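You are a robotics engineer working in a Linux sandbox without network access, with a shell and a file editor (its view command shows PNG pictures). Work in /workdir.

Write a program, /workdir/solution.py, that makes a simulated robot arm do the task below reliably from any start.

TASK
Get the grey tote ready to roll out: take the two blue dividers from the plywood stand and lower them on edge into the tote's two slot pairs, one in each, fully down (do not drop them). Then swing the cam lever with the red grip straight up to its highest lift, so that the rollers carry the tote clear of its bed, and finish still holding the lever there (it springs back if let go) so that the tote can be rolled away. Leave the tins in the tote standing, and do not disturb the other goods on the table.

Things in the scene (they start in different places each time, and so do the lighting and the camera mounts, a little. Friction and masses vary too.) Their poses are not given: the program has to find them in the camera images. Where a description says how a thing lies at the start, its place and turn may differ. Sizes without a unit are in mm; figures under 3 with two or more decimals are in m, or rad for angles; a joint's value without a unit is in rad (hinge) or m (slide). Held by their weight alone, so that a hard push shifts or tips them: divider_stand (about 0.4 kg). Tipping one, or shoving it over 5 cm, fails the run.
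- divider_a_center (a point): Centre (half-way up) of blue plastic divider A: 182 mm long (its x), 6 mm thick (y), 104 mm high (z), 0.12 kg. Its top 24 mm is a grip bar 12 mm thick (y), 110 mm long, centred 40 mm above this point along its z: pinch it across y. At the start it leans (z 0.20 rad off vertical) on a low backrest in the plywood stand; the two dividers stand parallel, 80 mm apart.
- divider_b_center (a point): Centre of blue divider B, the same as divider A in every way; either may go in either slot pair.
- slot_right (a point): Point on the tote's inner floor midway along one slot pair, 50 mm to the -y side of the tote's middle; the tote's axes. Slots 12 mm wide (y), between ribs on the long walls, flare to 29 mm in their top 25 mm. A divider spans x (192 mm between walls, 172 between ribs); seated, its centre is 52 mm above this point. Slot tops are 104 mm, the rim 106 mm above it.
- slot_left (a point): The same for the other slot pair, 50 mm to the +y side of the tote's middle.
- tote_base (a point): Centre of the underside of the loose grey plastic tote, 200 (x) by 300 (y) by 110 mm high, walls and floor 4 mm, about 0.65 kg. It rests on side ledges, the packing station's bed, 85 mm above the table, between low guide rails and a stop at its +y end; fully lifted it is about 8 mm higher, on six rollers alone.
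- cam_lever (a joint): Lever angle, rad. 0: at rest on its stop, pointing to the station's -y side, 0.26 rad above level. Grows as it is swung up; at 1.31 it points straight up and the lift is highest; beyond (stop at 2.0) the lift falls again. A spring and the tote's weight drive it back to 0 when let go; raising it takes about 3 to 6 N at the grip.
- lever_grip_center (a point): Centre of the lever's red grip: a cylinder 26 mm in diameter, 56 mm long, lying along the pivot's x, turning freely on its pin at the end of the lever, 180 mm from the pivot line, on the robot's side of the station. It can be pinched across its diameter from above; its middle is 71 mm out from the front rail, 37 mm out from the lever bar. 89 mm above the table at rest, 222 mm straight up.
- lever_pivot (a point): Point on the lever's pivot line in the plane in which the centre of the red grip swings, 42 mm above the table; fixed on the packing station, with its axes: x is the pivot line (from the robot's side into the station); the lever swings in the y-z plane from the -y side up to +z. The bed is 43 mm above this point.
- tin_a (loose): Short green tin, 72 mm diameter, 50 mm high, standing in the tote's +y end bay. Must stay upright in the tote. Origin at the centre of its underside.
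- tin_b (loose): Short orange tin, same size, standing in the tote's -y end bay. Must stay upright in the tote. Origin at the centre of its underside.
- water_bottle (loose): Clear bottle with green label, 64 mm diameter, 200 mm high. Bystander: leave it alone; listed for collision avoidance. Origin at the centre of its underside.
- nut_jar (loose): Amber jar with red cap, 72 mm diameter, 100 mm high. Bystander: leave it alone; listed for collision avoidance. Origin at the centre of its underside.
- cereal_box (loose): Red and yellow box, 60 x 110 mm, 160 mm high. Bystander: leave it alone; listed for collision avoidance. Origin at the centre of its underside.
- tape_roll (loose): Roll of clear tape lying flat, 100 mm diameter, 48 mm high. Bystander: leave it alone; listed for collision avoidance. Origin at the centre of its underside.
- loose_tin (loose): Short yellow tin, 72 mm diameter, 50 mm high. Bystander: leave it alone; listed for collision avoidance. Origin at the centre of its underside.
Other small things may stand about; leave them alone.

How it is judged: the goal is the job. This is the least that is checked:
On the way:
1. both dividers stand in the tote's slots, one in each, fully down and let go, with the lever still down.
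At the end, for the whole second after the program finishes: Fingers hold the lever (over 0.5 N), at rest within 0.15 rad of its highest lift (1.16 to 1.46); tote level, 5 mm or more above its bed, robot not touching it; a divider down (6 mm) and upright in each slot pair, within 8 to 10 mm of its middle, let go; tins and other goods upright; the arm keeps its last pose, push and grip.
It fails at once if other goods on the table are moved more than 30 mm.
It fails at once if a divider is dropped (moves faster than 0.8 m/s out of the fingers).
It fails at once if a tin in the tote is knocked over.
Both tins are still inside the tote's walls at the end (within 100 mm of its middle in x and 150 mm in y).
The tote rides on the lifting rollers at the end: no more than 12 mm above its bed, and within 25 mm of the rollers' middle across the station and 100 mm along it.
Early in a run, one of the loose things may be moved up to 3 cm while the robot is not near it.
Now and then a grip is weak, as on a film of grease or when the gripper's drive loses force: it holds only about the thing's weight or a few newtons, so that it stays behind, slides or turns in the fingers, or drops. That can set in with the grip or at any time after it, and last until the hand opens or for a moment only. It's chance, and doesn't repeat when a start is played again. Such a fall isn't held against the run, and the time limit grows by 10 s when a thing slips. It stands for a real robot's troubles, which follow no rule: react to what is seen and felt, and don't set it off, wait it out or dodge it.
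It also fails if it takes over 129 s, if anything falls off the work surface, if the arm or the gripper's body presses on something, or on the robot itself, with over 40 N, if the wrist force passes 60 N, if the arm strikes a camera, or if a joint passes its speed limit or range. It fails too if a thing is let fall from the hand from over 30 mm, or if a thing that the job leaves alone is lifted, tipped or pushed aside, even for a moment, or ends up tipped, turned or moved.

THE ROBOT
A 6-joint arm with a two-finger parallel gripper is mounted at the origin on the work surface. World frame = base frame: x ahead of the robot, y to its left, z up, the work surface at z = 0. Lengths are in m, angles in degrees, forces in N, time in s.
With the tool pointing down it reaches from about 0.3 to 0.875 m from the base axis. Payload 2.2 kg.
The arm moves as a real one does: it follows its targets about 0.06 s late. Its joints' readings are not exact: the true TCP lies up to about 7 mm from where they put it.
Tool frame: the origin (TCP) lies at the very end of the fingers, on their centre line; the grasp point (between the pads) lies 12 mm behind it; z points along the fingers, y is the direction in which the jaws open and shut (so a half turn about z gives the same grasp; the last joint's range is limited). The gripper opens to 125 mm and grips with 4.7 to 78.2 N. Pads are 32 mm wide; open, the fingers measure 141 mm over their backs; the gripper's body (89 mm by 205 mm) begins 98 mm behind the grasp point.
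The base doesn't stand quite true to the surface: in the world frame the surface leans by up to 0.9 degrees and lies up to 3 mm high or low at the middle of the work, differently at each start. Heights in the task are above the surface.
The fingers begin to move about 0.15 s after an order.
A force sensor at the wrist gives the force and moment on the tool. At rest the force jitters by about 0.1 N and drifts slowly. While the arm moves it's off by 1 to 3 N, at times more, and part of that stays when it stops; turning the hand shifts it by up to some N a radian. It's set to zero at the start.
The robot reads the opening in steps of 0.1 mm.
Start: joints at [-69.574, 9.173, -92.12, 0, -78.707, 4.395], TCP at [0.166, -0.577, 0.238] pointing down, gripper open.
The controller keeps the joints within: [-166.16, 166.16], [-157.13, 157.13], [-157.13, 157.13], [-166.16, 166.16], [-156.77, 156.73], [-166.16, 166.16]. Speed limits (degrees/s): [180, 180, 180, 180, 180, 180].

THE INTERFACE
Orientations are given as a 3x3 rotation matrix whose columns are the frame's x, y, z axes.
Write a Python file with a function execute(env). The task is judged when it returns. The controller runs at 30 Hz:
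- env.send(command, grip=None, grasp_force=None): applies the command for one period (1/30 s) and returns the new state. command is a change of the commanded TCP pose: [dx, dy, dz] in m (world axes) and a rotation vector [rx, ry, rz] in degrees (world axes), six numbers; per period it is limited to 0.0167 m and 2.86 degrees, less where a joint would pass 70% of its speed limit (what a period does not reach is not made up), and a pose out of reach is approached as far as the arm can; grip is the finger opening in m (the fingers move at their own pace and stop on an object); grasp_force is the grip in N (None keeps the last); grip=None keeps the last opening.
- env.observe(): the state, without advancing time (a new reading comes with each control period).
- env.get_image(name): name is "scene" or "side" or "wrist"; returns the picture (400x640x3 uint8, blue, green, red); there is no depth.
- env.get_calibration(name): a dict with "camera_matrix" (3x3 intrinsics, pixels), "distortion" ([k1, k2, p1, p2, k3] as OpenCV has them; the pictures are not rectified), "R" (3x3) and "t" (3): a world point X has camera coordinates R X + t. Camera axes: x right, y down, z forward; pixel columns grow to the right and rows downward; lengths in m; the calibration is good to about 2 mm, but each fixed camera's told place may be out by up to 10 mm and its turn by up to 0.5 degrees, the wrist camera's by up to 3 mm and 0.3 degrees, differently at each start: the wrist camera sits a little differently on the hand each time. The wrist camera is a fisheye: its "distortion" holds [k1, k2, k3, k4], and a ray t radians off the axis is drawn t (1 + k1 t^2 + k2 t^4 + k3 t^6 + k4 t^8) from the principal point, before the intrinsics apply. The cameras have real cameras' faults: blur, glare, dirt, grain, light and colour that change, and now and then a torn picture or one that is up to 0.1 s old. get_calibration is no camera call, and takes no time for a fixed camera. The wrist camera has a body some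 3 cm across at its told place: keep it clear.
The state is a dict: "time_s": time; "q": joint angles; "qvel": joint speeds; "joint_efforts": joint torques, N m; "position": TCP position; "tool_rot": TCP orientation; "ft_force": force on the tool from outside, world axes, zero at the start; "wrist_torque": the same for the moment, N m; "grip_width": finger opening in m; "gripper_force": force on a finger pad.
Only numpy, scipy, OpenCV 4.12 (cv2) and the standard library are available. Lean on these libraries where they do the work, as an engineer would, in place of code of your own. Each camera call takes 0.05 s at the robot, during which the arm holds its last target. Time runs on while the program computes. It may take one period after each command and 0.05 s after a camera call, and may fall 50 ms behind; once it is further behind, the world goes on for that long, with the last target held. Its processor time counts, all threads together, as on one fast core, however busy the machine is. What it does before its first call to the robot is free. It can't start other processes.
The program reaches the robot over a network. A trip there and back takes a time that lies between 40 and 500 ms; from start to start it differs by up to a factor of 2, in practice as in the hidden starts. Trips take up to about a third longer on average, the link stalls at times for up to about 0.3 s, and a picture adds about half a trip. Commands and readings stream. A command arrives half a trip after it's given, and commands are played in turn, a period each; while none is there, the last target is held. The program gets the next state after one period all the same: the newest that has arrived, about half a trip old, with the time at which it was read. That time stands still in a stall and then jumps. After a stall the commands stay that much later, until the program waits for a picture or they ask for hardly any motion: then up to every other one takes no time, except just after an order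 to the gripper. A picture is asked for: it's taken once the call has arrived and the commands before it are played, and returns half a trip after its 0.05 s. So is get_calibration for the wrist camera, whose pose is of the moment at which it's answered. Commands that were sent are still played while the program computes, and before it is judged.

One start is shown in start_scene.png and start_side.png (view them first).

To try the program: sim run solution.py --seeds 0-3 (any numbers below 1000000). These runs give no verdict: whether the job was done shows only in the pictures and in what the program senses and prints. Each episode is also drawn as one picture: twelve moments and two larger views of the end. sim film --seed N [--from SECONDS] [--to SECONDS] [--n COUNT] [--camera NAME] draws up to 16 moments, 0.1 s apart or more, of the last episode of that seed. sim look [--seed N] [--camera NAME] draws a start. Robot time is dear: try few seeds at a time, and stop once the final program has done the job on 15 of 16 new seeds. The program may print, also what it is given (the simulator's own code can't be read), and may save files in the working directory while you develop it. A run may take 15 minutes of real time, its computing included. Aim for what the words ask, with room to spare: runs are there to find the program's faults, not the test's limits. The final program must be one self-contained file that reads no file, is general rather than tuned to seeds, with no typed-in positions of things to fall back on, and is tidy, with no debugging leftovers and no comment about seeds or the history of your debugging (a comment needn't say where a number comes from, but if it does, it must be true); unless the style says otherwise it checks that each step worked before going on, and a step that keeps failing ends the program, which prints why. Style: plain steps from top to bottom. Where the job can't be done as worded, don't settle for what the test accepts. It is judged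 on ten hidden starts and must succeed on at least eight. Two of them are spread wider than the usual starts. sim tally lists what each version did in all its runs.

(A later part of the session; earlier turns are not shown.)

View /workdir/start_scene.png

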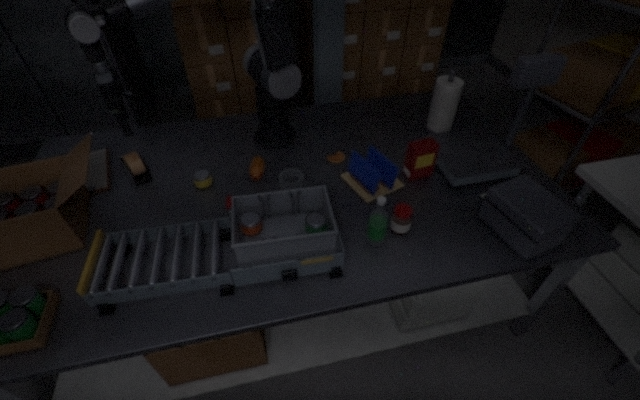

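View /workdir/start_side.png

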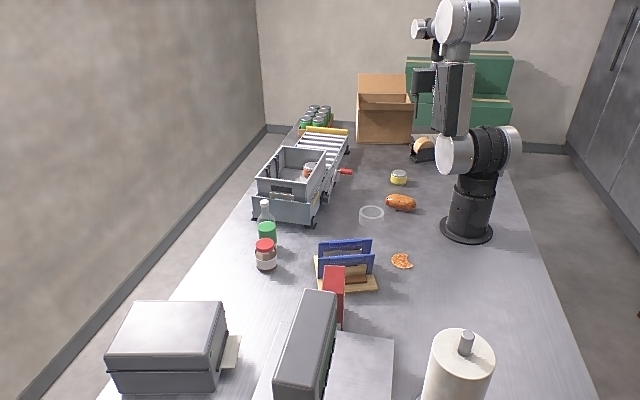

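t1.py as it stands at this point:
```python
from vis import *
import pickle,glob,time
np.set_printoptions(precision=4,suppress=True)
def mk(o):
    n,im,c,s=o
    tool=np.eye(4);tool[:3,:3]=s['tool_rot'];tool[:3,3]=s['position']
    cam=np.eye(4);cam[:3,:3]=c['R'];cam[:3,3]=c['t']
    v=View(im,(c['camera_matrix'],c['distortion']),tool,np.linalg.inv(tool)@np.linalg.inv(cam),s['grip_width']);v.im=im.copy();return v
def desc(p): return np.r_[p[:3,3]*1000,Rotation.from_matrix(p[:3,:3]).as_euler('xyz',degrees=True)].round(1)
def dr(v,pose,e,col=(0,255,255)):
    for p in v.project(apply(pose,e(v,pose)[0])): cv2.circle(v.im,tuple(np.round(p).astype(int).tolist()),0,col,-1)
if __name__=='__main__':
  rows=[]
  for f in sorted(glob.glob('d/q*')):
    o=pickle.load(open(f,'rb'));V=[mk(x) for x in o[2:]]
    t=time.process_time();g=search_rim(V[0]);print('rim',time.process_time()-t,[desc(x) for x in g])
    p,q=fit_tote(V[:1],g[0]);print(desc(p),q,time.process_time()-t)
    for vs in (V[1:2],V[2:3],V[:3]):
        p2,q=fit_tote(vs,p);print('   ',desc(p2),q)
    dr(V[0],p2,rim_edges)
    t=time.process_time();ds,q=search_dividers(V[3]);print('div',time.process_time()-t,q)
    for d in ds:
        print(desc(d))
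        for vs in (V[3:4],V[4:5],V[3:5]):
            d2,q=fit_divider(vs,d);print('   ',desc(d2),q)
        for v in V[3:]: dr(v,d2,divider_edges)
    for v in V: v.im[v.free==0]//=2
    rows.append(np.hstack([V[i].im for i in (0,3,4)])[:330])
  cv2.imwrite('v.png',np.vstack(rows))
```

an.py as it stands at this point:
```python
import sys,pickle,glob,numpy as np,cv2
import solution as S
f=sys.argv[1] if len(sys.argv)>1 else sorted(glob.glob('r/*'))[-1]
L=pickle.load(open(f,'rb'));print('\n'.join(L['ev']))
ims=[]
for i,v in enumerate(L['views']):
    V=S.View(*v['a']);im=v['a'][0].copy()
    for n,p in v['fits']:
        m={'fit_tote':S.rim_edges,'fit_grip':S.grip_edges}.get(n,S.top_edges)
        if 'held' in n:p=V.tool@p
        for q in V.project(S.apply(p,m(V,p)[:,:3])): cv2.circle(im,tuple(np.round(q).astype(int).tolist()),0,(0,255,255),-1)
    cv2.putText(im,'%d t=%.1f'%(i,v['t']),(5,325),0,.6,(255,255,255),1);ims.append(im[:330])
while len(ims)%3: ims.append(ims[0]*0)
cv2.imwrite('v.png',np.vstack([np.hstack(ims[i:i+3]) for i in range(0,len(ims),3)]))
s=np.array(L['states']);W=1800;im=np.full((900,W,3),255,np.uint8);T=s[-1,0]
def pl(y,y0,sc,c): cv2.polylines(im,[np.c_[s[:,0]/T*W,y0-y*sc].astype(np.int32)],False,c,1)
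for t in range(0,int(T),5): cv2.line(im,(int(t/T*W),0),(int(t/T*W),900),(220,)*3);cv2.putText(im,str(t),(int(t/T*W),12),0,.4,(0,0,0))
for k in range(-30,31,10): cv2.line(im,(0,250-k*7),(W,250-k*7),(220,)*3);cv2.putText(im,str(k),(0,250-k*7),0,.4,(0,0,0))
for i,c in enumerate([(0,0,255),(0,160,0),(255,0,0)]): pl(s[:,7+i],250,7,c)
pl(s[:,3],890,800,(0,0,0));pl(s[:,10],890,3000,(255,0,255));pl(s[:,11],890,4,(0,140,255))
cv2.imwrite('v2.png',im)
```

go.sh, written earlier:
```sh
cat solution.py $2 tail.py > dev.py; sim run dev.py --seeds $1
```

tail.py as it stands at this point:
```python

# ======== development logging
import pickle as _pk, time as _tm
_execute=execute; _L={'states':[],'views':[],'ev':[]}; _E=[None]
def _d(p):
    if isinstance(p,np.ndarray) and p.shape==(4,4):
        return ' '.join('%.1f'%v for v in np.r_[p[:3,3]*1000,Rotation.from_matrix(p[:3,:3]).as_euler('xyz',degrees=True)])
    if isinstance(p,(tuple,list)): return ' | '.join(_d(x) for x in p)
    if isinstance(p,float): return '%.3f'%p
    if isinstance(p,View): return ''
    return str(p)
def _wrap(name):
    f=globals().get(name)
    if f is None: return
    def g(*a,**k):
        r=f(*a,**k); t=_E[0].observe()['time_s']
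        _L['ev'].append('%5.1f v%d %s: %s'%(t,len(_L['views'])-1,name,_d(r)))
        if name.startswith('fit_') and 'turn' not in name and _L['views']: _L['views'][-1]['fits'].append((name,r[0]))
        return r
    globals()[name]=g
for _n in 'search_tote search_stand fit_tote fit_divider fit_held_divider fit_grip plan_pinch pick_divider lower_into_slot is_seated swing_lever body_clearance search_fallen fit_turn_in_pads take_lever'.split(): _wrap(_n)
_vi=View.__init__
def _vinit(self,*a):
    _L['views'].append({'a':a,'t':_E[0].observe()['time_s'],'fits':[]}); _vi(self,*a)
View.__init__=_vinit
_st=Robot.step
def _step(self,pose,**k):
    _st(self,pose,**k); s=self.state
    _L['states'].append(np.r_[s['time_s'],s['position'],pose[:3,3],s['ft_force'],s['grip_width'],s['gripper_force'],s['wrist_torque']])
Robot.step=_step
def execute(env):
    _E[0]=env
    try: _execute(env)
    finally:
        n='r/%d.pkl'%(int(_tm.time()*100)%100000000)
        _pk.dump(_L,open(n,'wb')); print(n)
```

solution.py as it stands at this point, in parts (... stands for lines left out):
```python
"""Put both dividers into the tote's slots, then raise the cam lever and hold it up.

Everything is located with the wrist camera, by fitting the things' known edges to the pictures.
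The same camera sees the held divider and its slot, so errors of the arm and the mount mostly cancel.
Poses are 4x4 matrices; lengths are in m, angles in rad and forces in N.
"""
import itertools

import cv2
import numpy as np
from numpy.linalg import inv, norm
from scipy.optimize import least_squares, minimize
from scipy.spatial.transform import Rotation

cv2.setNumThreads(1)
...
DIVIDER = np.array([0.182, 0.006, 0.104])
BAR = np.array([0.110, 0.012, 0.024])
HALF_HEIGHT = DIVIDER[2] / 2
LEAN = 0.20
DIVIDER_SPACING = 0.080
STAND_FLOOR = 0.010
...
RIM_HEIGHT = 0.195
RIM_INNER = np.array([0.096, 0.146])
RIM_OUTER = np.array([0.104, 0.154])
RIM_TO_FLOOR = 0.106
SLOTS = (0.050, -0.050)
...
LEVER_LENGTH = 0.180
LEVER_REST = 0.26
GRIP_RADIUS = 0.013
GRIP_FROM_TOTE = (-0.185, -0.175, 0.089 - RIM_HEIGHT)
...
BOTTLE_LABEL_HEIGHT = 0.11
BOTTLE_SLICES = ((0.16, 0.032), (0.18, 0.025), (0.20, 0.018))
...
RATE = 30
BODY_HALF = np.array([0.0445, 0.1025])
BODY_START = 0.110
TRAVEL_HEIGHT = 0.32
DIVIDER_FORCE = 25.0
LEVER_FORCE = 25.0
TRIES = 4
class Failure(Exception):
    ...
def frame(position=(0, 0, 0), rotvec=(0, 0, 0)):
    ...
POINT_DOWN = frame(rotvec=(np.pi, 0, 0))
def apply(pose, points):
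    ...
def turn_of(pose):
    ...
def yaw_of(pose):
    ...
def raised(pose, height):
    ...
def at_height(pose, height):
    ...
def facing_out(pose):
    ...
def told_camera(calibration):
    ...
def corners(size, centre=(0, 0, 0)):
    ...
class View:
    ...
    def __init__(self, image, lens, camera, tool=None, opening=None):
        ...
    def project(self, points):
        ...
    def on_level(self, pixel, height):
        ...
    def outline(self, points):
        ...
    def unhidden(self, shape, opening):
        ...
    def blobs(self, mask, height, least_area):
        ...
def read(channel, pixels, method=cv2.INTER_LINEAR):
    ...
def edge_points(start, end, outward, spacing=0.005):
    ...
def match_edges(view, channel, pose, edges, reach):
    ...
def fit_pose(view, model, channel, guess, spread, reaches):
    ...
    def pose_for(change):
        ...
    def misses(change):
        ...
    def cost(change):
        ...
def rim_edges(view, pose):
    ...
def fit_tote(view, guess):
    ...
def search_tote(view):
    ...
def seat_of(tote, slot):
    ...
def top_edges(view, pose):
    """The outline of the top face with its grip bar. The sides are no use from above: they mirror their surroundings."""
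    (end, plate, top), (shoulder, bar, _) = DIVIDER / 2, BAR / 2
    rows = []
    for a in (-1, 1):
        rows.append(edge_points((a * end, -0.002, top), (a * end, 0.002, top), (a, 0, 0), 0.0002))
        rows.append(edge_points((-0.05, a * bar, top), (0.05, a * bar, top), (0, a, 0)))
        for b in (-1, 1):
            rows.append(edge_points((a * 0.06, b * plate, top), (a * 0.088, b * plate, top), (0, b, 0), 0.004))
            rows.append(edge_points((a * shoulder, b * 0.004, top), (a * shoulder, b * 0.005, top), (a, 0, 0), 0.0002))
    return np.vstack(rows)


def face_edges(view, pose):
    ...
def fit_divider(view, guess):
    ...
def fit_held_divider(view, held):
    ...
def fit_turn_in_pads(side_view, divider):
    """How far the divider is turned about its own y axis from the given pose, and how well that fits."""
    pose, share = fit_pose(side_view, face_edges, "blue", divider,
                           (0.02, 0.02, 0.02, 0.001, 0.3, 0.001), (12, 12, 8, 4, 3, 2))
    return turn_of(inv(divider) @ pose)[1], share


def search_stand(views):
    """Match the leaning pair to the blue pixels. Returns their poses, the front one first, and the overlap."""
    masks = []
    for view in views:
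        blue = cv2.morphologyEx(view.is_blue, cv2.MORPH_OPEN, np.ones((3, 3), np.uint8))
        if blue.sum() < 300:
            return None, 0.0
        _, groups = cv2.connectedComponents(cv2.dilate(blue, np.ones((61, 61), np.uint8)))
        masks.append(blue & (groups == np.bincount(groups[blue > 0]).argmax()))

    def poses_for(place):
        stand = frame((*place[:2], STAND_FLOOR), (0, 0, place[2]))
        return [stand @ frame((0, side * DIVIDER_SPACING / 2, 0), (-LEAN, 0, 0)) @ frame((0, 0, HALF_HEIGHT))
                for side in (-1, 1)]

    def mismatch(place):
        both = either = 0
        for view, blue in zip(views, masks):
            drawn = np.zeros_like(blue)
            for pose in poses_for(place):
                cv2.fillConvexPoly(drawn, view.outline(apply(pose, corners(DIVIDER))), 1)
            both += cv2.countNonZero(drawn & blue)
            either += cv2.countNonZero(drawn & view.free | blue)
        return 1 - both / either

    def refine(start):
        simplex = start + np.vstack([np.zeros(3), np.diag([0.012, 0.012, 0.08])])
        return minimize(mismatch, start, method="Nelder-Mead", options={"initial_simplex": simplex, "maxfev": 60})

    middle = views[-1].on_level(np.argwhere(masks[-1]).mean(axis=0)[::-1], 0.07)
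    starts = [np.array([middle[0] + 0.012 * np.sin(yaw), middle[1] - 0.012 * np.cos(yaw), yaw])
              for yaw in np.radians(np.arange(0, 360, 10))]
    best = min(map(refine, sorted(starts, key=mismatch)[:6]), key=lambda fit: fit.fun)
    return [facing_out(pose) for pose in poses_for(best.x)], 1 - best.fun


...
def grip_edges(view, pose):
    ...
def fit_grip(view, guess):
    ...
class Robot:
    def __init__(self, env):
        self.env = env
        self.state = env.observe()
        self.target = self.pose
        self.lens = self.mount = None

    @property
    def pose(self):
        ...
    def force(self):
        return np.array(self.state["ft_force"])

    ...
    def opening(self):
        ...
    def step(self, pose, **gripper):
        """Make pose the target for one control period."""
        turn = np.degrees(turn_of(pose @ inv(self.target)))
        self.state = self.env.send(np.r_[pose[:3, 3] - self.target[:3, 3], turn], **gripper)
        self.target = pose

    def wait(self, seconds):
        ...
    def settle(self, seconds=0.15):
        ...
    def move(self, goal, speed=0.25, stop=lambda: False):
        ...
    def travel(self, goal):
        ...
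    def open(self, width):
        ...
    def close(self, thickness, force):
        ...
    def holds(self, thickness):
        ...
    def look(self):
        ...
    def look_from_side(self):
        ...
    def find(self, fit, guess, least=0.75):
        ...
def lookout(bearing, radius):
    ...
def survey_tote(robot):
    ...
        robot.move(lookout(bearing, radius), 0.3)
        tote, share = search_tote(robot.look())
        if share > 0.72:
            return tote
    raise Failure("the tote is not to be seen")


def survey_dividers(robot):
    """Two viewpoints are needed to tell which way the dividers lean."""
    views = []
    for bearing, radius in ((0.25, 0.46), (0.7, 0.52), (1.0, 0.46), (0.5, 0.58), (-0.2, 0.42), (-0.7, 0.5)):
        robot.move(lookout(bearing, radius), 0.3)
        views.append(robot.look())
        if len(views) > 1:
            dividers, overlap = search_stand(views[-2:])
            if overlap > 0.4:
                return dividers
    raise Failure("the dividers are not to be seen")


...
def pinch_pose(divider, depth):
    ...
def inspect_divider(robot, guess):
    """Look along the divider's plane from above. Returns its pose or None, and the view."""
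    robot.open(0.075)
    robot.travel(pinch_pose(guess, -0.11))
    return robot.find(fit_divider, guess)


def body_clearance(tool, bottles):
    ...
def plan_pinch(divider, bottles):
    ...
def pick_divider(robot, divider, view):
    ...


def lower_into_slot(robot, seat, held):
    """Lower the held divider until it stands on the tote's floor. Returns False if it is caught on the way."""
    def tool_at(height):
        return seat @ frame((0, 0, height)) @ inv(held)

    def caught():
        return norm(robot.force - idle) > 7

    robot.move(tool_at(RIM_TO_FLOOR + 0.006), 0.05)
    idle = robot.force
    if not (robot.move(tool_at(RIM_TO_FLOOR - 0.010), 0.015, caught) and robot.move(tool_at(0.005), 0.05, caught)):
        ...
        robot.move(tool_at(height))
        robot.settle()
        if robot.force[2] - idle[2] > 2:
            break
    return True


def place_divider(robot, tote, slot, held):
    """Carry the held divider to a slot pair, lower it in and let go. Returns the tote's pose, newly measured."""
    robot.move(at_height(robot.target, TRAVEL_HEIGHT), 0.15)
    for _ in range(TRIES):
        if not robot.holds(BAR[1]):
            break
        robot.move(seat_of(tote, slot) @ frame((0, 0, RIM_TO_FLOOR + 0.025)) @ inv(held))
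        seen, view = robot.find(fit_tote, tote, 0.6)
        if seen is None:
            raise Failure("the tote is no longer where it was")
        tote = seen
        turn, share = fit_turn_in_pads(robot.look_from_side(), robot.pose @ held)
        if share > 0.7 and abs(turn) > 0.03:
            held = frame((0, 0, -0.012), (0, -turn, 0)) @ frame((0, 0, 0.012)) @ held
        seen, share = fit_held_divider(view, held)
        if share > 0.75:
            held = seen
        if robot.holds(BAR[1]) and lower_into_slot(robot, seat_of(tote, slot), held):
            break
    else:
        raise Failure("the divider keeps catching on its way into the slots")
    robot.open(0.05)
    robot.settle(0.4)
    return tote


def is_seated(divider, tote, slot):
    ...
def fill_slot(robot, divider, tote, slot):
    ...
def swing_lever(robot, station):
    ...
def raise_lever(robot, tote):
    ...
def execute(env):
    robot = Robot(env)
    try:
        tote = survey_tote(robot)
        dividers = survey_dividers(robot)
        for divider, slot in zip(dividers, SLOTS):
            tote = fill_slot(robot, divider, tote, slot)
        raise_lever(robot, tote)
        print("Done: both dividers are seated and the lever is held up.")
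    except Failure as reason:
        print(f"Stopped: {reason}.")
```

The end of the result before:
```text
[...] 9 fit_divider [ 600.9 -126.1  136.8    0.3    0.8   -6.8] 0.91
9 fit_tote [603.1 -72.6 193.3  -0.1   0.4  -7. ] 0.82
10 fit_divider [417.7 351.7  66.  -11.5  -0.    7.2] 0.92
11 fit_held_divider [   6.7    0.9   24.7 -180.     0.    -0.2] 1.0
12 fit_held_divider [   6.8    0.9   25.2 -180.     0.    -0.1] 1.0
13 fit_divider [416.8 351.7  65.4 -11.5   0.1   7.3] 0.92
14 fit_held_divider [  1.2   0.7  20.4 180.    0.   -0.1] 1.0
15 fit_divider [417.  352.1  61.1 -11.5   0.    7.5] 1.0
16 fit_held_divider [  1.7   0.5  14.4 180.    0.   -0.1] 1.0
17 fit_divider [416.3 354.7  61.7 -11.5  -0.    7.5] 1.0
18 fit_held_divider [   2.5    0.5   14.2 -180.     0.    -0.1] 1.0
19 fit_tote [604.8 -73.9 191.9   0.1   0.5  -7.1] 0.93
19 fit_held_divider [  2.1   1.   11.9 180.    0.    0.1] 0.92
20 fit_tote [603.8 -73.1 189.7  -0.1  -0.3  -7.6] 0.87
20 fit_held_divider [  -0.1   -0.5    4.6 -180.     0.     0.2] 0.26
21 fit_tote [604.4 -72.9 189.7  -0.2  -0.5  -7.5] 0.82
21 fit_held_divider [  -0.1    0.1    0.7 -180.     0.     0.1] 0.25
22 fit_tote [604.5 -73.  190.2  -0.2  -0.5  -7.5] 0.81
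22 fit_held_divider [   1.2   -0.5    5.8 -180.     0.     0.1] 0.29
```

```bash
cd /workdir; cat > t5.py <<'E'
from solution import *
from t1 import desc
import pickle
L=pickle.load(open('r/21905211.pkl','rb'))
def VV(i):
    im,lens,tool,mount,op=L['views'][i]['a'];return View(im,lens,tool@mount,tool,op)
def res(V,p):
    pts,px,n,_=match_edges(V,'blue',p,top_edges(V,p),8)
    m=np.sum((px-V.project(apply(p,pts)))*n,axis=1)
    out=[]
    for nm,k in dict(end=abs(pts[:,0])>.0909,sh=abs(abs(pts[:,0])-.055)<1e-5,bar=abs(pts[:,1])>.0059,pl=abs(abs(pts[:,1])-.003)<1e-6).items():
        ax=0 if nm in('end','sh') else 1
        out.append(nm+str([round(float(np.median(m[k&(pts[:,ax]*s>0)])),2) if (k&(pts[:,ax]*s>0)).any() else None for s in(1,-1)]))
    print(' ',*out)
for i,j in((6,7),(15,16),(17,18)):
    V=VV(i);p=L['views'][i]['fits'][0][1];p=frame(p[:3,3],(0,0,yaw_of(p)))@frame(rotvec=(-.2,0,0));p,q=fit_divider(V,p);res(V,p)
    W=VV(j);h=inv(raised(W.tool,-.012))@p;print(desc(h));h=frame((h[0,3],0.0007,h[2,3]))@POINT_DOWN;res(W,W.tool@h)
    S=np.array(L['states']);k=np.searchsorted(S[:,0],L['views'][j]['t'])
    print(S[k-50,1:7],S[k,1:7])
E
python3 t5.py
```

```text
  end[-0.06, None] sh[0.04, -0.03] bar[0.1, 0.04] pl[-0.14, 0.06]
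[  1.5   1.2  22.3 178.8   0.8   0. ]
  end[1.12, None] sh[-0.74, None] bar[0.12, 0.43] pl[0.38, -0.78]
[0.4144 0.2757 0.0877 0.4152 0.2751 0.0832] [0.4151 0.2752 0.0955 0.4152 0.2751 0.0952]
  end[0.09, None] sh[-0.49, 0.13] bar[-0.01, -0.27] pl[0.06, 0.14]
[  2.1   2.8  20.8 176.8   1.4  -0. ]
  end[1.3, None] sh[-2.24, None] bar[1.09, -1.61] pl[1.77, -1.73]
[0.4142 0.3578 0.0845 0.4144 0.3577 0.0811] [0.4147 0.3576 0.0933 0.4144 0.3577 0.0931]
  end[0.12, None] sh[-0.4, 0.14] bar[0.08, -0.09] pl[0.1, 0.2]
[  2.7   4.2  19.1 175.3   1.3   0. ]
  end[1.21, None] sh[-1.44, None] bar[1.61, -1.36] pl[1.67, -1.4]
[0.4128 0.3609 0.0843 0.413  0.3608 0.0803] [0.4132 0.3607 0.0923 0.413  0.3608 0.0923]
```

```bash
cd /workdir; cat > ed.py <<'E'
s=open('solution.py').read()
def between(a,b,new):
    global s
    i=s.index(a);j=s.index(b,i);s=s[:i]+new+s[j:]
def rep(a,b):
    global s
    assert s.count(a)==1,a
    s=s.replace(a,b)
def save(): open('solution.py','w').write(s)
E
python3 - <<'E'
from ed import *
rep("(end, plate, top), (shoulder, bar, _) = DIVIDER / 2, BAR / 2","(end, plate, top), (shoulder, bar, _) = DIVIDER / 2, BAR / 2 - (0.0003, 0, 0)  # the bar's ends are rounded")
rep("def search_stand(views):","def search_stand(views, table_tilt):")
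rep("stand = frame((*place[:2], STAND_FLOOR), (0, 0, place[2]))","stand = frame((*place[:2], STAND_FLOOR), table_tilt) @ frame(rotvec=(0, 0, place[2]))")
rep("def survey_dividers(robot):\n    \"\"\"Two viewpoints are needed to tell which way the dividers lean.\"\"\"\n","def survey_dividers(robot, tote):\n    \"\"\"Two viewpoints are needed to tell which way the dividers lean.\"\"\"\n    table_tilt = np.cross((0, 0, 1), tote[:3, 2])\n")
rep("search_stand(views[-2:])","search_stand(views[-2:], table_tilt)")
rep("survey_dividers(robot)\n","survey_dividers(robot, tote)\n")
rep("robot.travel(pinch_pose(guess, -0.11))","robot.travel(pinch_pose(guess, -0.11) @ frame((-0.022, 0, 0)))  # set back, so that both ends are in sight")
rep("        self.lens = self.mount = None\n","        self.lens = self.mount = None\n        self.forces = deque([self.state[\"ft_force\"]], maxlen=5)\n")
rep("import itertools\n","import itertools\nfrom collections import deque\n")
rep('''        return np.array(self.state["ft_force"])''','''        """The wrist force, without the spikes that jerks of the arm cause."""
        return np.median(self.forces, axis=0)''')
rep("        self.target = pose\n","        self.forces.append(self.state[\"ft_force\"])\n        self.target = pose\n")
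between("    def caught():","def place_divider",'''    def touching():
        return robot.force[2] - idle[2] > 3

    idle = robot.force
    robot.move(tool_at(RIM_TO_FLOOR + 0.006), 0.05)
    if not (robot.move(tool_at(RIM_TO_FLOOR - 0.008), 0.012, touching) and robot.move(tool_at(0.008), 0.05, touching)):
        return False
    robot.move(tool_at(-0.010), 0.007, touching)
    return True


''')
save()
E
sh go.sh 0; python3 an.py
```

View /workdir/v.png

View /workdir/v2.png

```text
seed 0: ran (56.5 s, 0.46 s of it while the program computed)
  peaks (forces smoothed over 0.04 s; joint_speed as a share of its limit): {'wrist_N': 25.08, 'joint_speed': 0.28}
  printed:
    Stopped: the lever could not be raised and held.
    r/21931436.pkl
seed 0 drawn, picture: /workdir/pics/film_8_0.png
1 run
  3.8 v0 fit_tote: 603.1 -72.8 190.9 0.3 0.3 -7.0 | 0.821
  3.8 v0 fit_tote: 603.1 -72.8 190.9 0.3 0.3 -7.0 | 0.823
  3.8 v0 fit_tote: 603.1 -72.8 190.9 0.3 0.3 -7.0 | 0.821
  3.8 v0 fit_tote: 603.0 -72.8 190.9 0.3 0.2 -7.0 | 0.820
  3.8 v0 search_tote: 603.1 -72.8 190.9 0.3 0.3 -7.0 | 0.823
  7.7 v2 search_stand: 422.5 276.2 60.8 -11.1 0.2 6.9 | 413.0 355.6 61.3 -11.1 0.2 6.9 | 0.815
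  9.7 v3 fit_divider: 417.0 270.9 64.4 -11.1 0.3 7.1 | 1.000
  9.7 v3 body_clearance: inf
  9.7 v3 plan_pinch: 416.5 275.5 88.0 168.9 0.3 7.1 | 0.040 | -0.0 0.0 24.0 -180.0 0.0 0.0
 13.9 v4 fit_held_divider: 0.3 0.9 25.9 -180.0 -0.0 -0.0 | 0.904
 13.9 v4 pick_divider: 0.3 0.0 25.9 -180.0 -0.0 -0.0
 17.6 v5 fit_tote: 604.6 -72.8 191.6 0.3 0.4 -7.0 | 0.950
 18.0 v6 fit_turn_in_pads: 0.003 | 0.952
 18.0 v6 fit_held_divider: 0.1 -0.2 24.6 -180.0 0.0 0.0 | 1.000
 23.3 v6 lower_into_slot: True
 26.1 v7 fit_divider: 611.5 -23.2 138.5 0.3 0.4 -6.8 | 1.000
 26.1 v7 fit_tote: 604.1 -72.9 191.7 0.6 0.5 -7.0 | 0.962
 26.1 v7 is_seated: True
 29.4 v8 fit_divider: 417.2 352.2 64.6 -11.1 0.3 7.2 | 1.000
 29.4 v8 body_clearance: inf
 29.4 v8 plan_pinch: 416.7 356.8 88.1 168.9 0.3 7.2 | 0.040 | 0.0 -0.0 24.0 -180.0 0.0 0.0
 33.6 v9 fit_held_divider: 0.8 0.1 26.6 -180.0 0.0 -0.2 | 1.000
 33.6 v9 pick_divider: 0.8 0.0 26.6 -180.0 0.0 -0.2
 38.0 v10 fit_tote: 603.5 -71.9 193.2 0.2 0.4 -6.9 | 0.852
 38.4 v11 fit_turn_in_pads: -0.010 | 1.000
 38.4 v11 fit_held_divider: 0.7 -0.0 25.3 180.0 0.0 -0.2 | 1.000
 43.7 v11 lower_into_slot: True
 46.2 v12 fit_divider: 597.8 -123.4 139.6 0.2 0.4 -6.6 | 0.871
 46.2 v12 fit_tote: 603.1 -72.9 192.5 0.7 0.4 -7.0 | 0.839
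 46.2 v12 is_seated: True
 48.8 v13 fit_grip: 387.7 -226.9 87.8 0.2 0.4 -6.9 | 0.432
 49.6 v14 fit_grip: 387.2 -226.8 87.8 0.2 0.4 -6.9 | 0.409
 50.5 v15 fit_grip: 387.2 -226.6 87.8 0.2 0.4 -7.0 | 0.523
 51.3 v16 fit_grip: 387.1 -226.6 87.8 0.2 0.4 -6.9 | 0.591
 52.3 v17 fit_grip: 387.1 -226.6 87.8 0.2 0.4 -6.9 | 0.659
 53.1 v18 fit_grip: 387.1 -226.7 87.8 0.2 0.4 -6.9 | 0.523
 54.1 v19 fit_grip: 387.1 -226.6 87.8 0.2 0.4 -7.0 | 0.636
 54.9 v20 fit_grip: 387.2 -226.9 87.8 0.2 0.4 -6.9 | 0.568
Traceback (most recent call last):
  File "/workdir/an.py", line 10, in <module>
    if 'held' in n:p=V.tool@p
                     ~~~~~~^~
ValueError: matmul: Input operand 0 does not have enough dimensions (has 0, gufunc core with signature (n?,k),(k,m?)->(n?,m?) requires 1)
```

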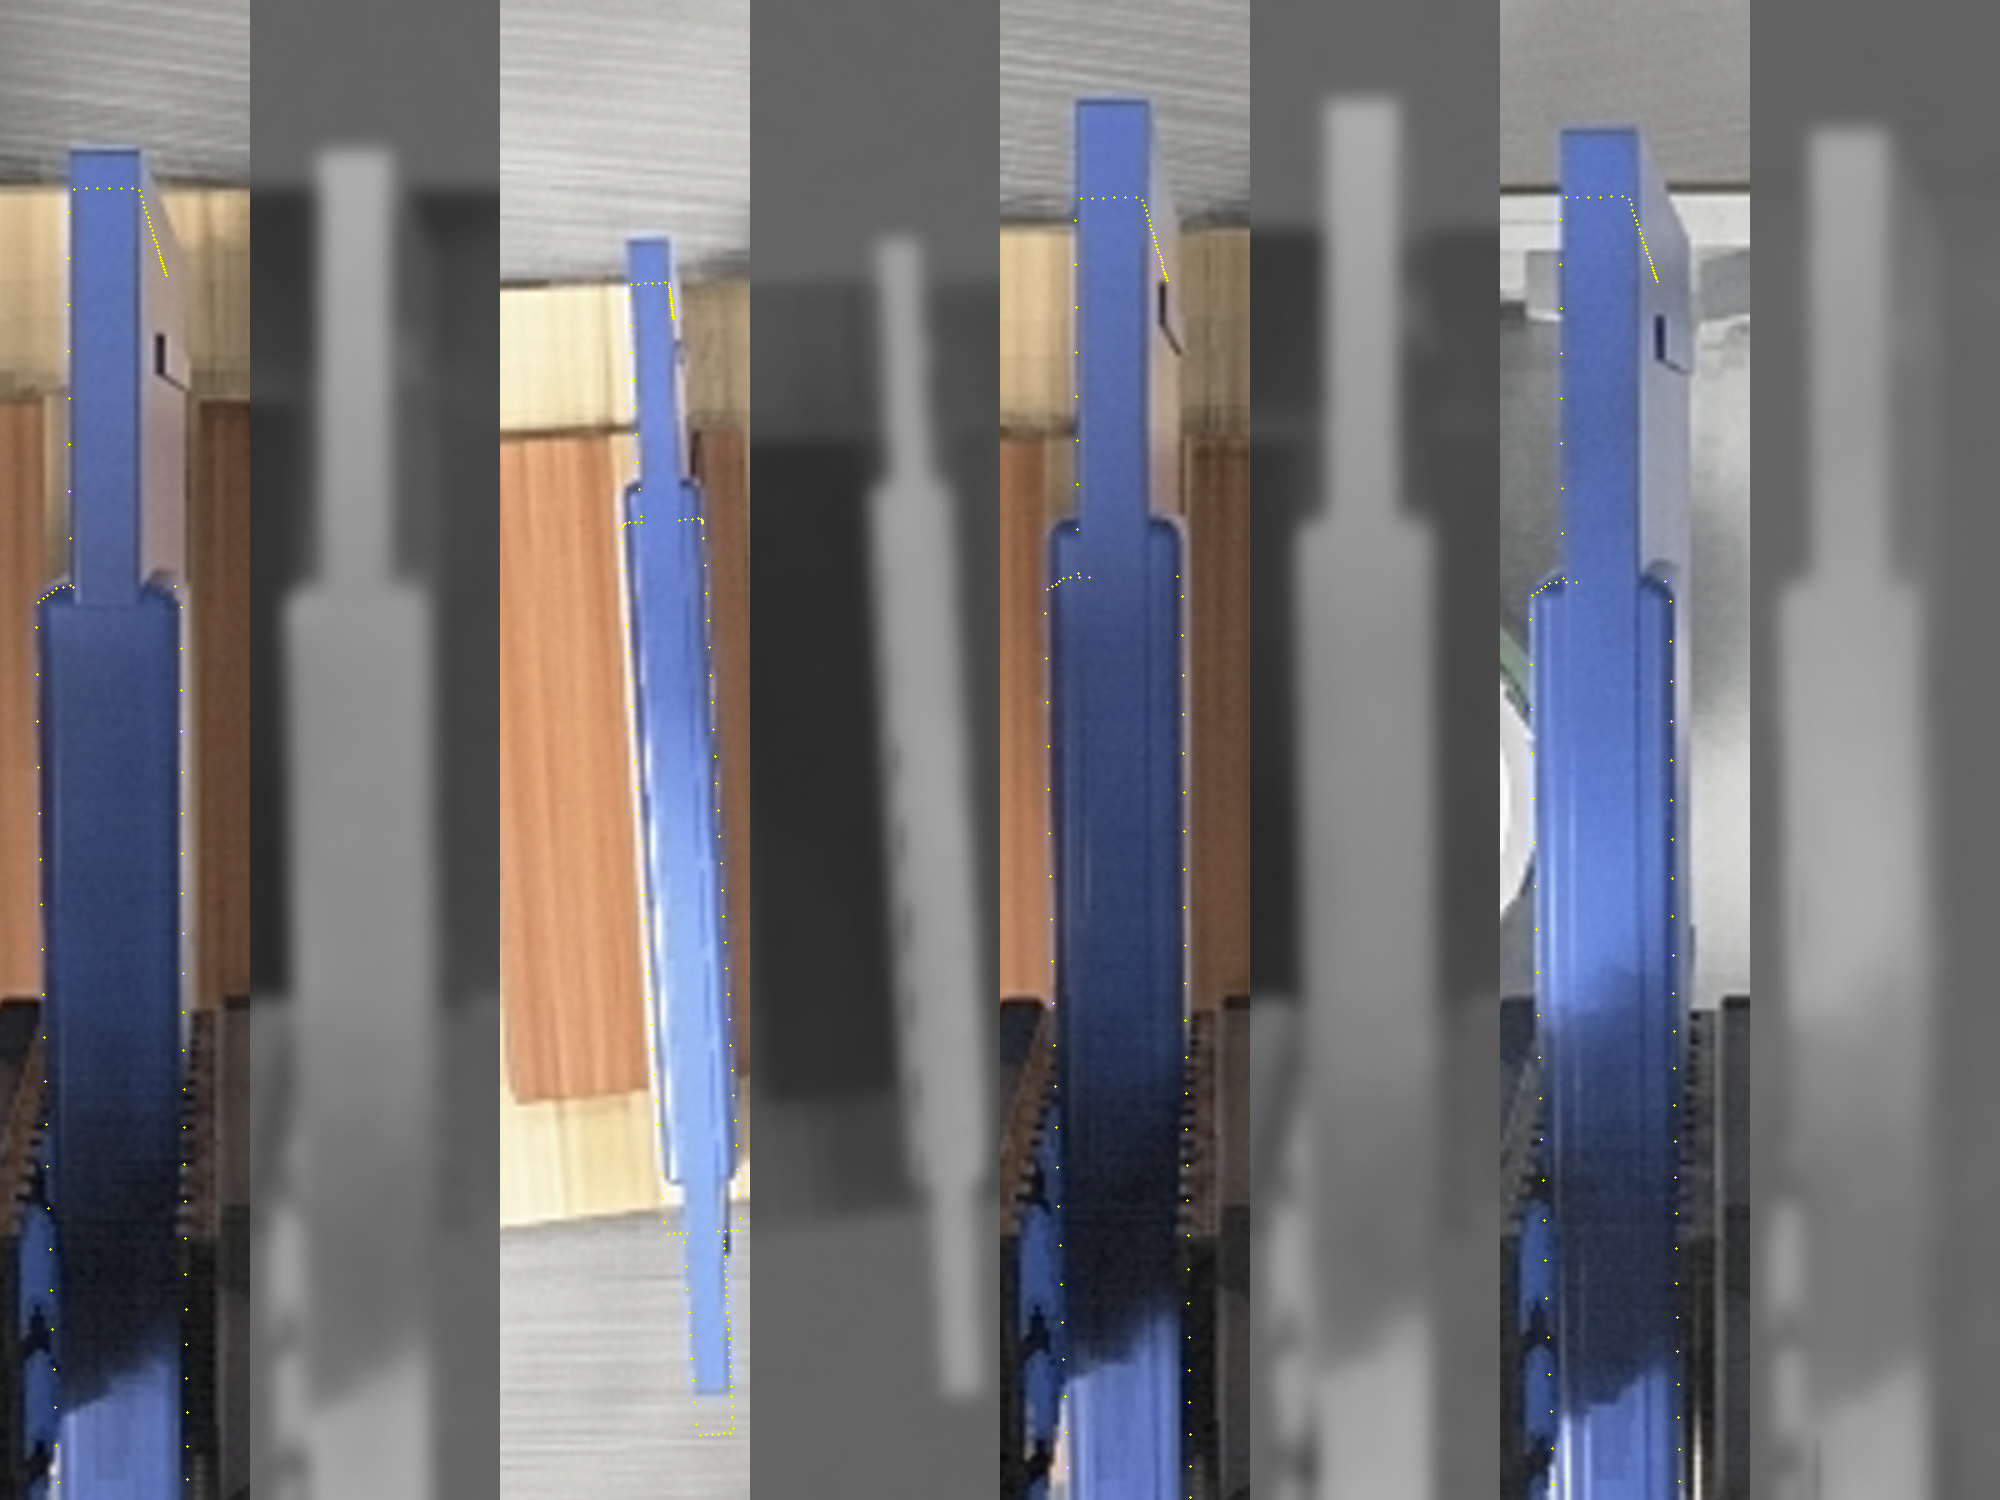

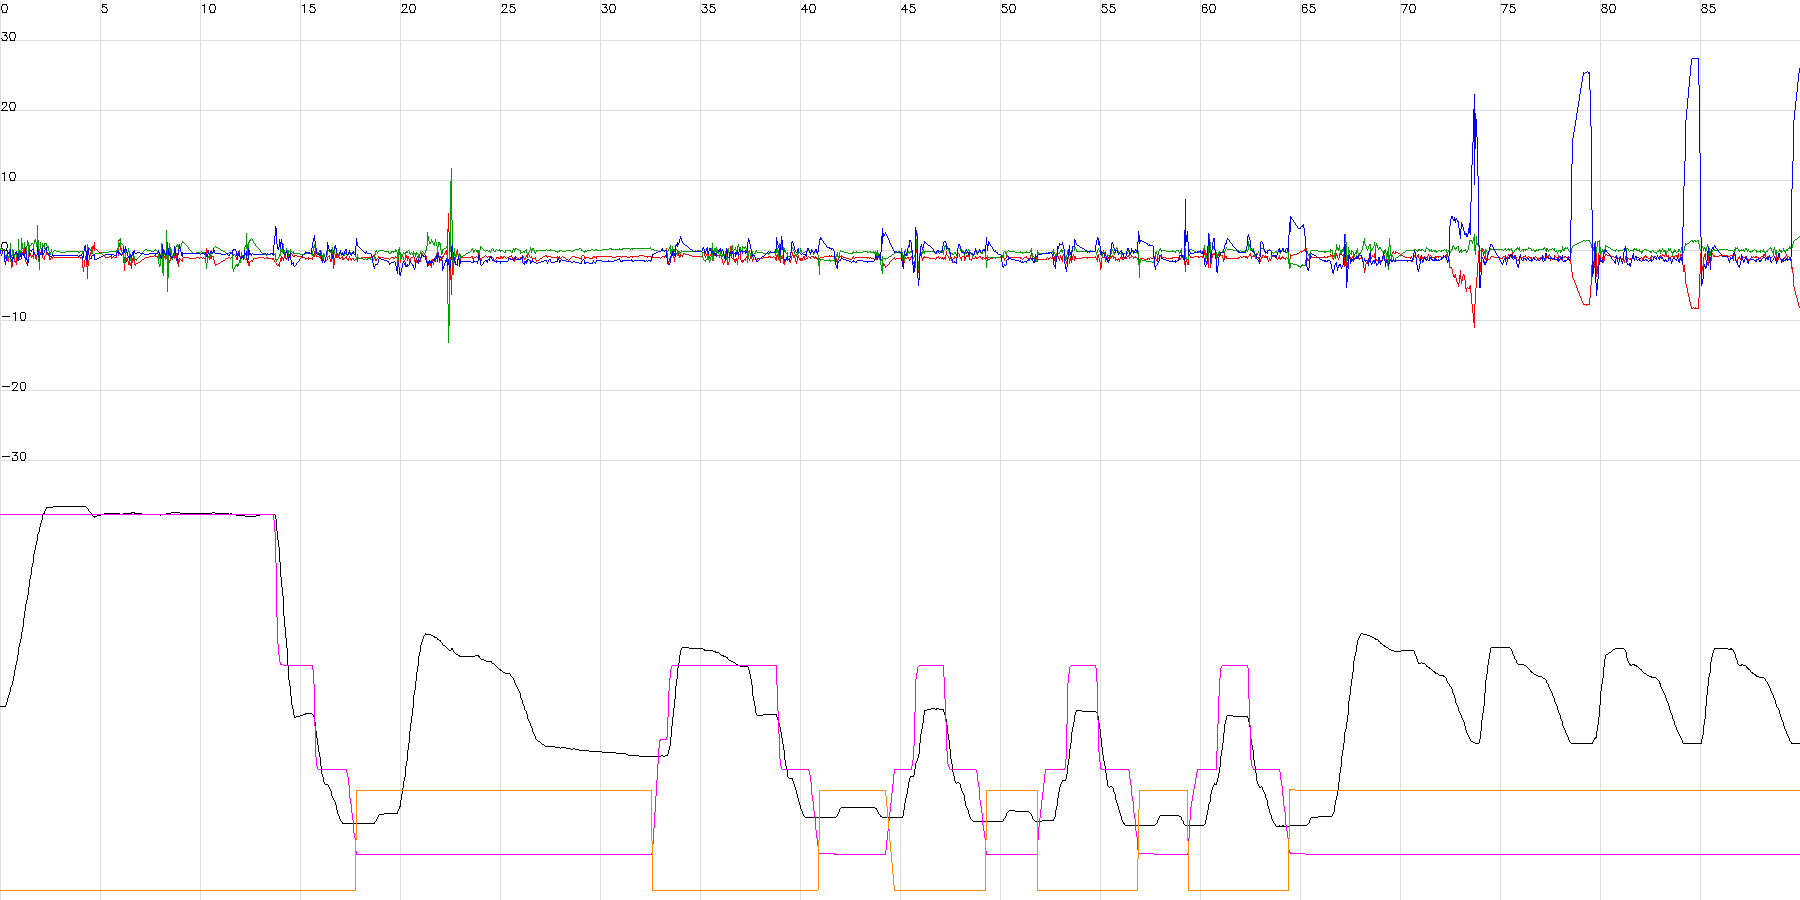

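```bash
cd /workdir; python3 - <<'E'
t=open('tail.py').read().replace("_L['views'][-1]['fits'].append((name,r[0]))","_L['views'][a[0].idx]['fits'].append((name,r[0]))").replace("_vi(self,*a)","_vi(self,*a); self.idx=len(_L['views'])-1")
open('tail.py','w').write(t)
t=open('an.py').read().replace("        if 'held' in n:p","        if V.tool is None: continue\n        if 'held' in n:p")
open('an.py','w').write(t)
E
python3 an.py >/dev/null; python3 -c "
import pickle,cv2,numpy as np,solution as S
L=pickle.load(open('r/21931436.pkl','rb'));v=L['views'][14];V=S.View(*v['a']);f=6
im=cv2.resize(v['a'][0],None,fx=f,fy=f,interpolation=2);b=cv2.resize(cv2.cvtColor(np.clip(V.red*150+50,0,255).astype(np.uint8),8),None,fx=f,fy=f,interpolation=2)
p=v['fits'][0][1]
for q in V.project(S.apply(p,S.grip_edges(V,p)[:,:3])):
  for i in (im,b): cv2.circle(i,tuple(np.round((q+.5)*f-.5).astype(int).tolist()),1,(0,255,0),-1)
cv2.imwrite('v3.png',np.hstack([i[130*f:270*f,260*f:350*f] for i in (im,b)]))"
```

View /workdir/v3.png

View /workdir/v2.png

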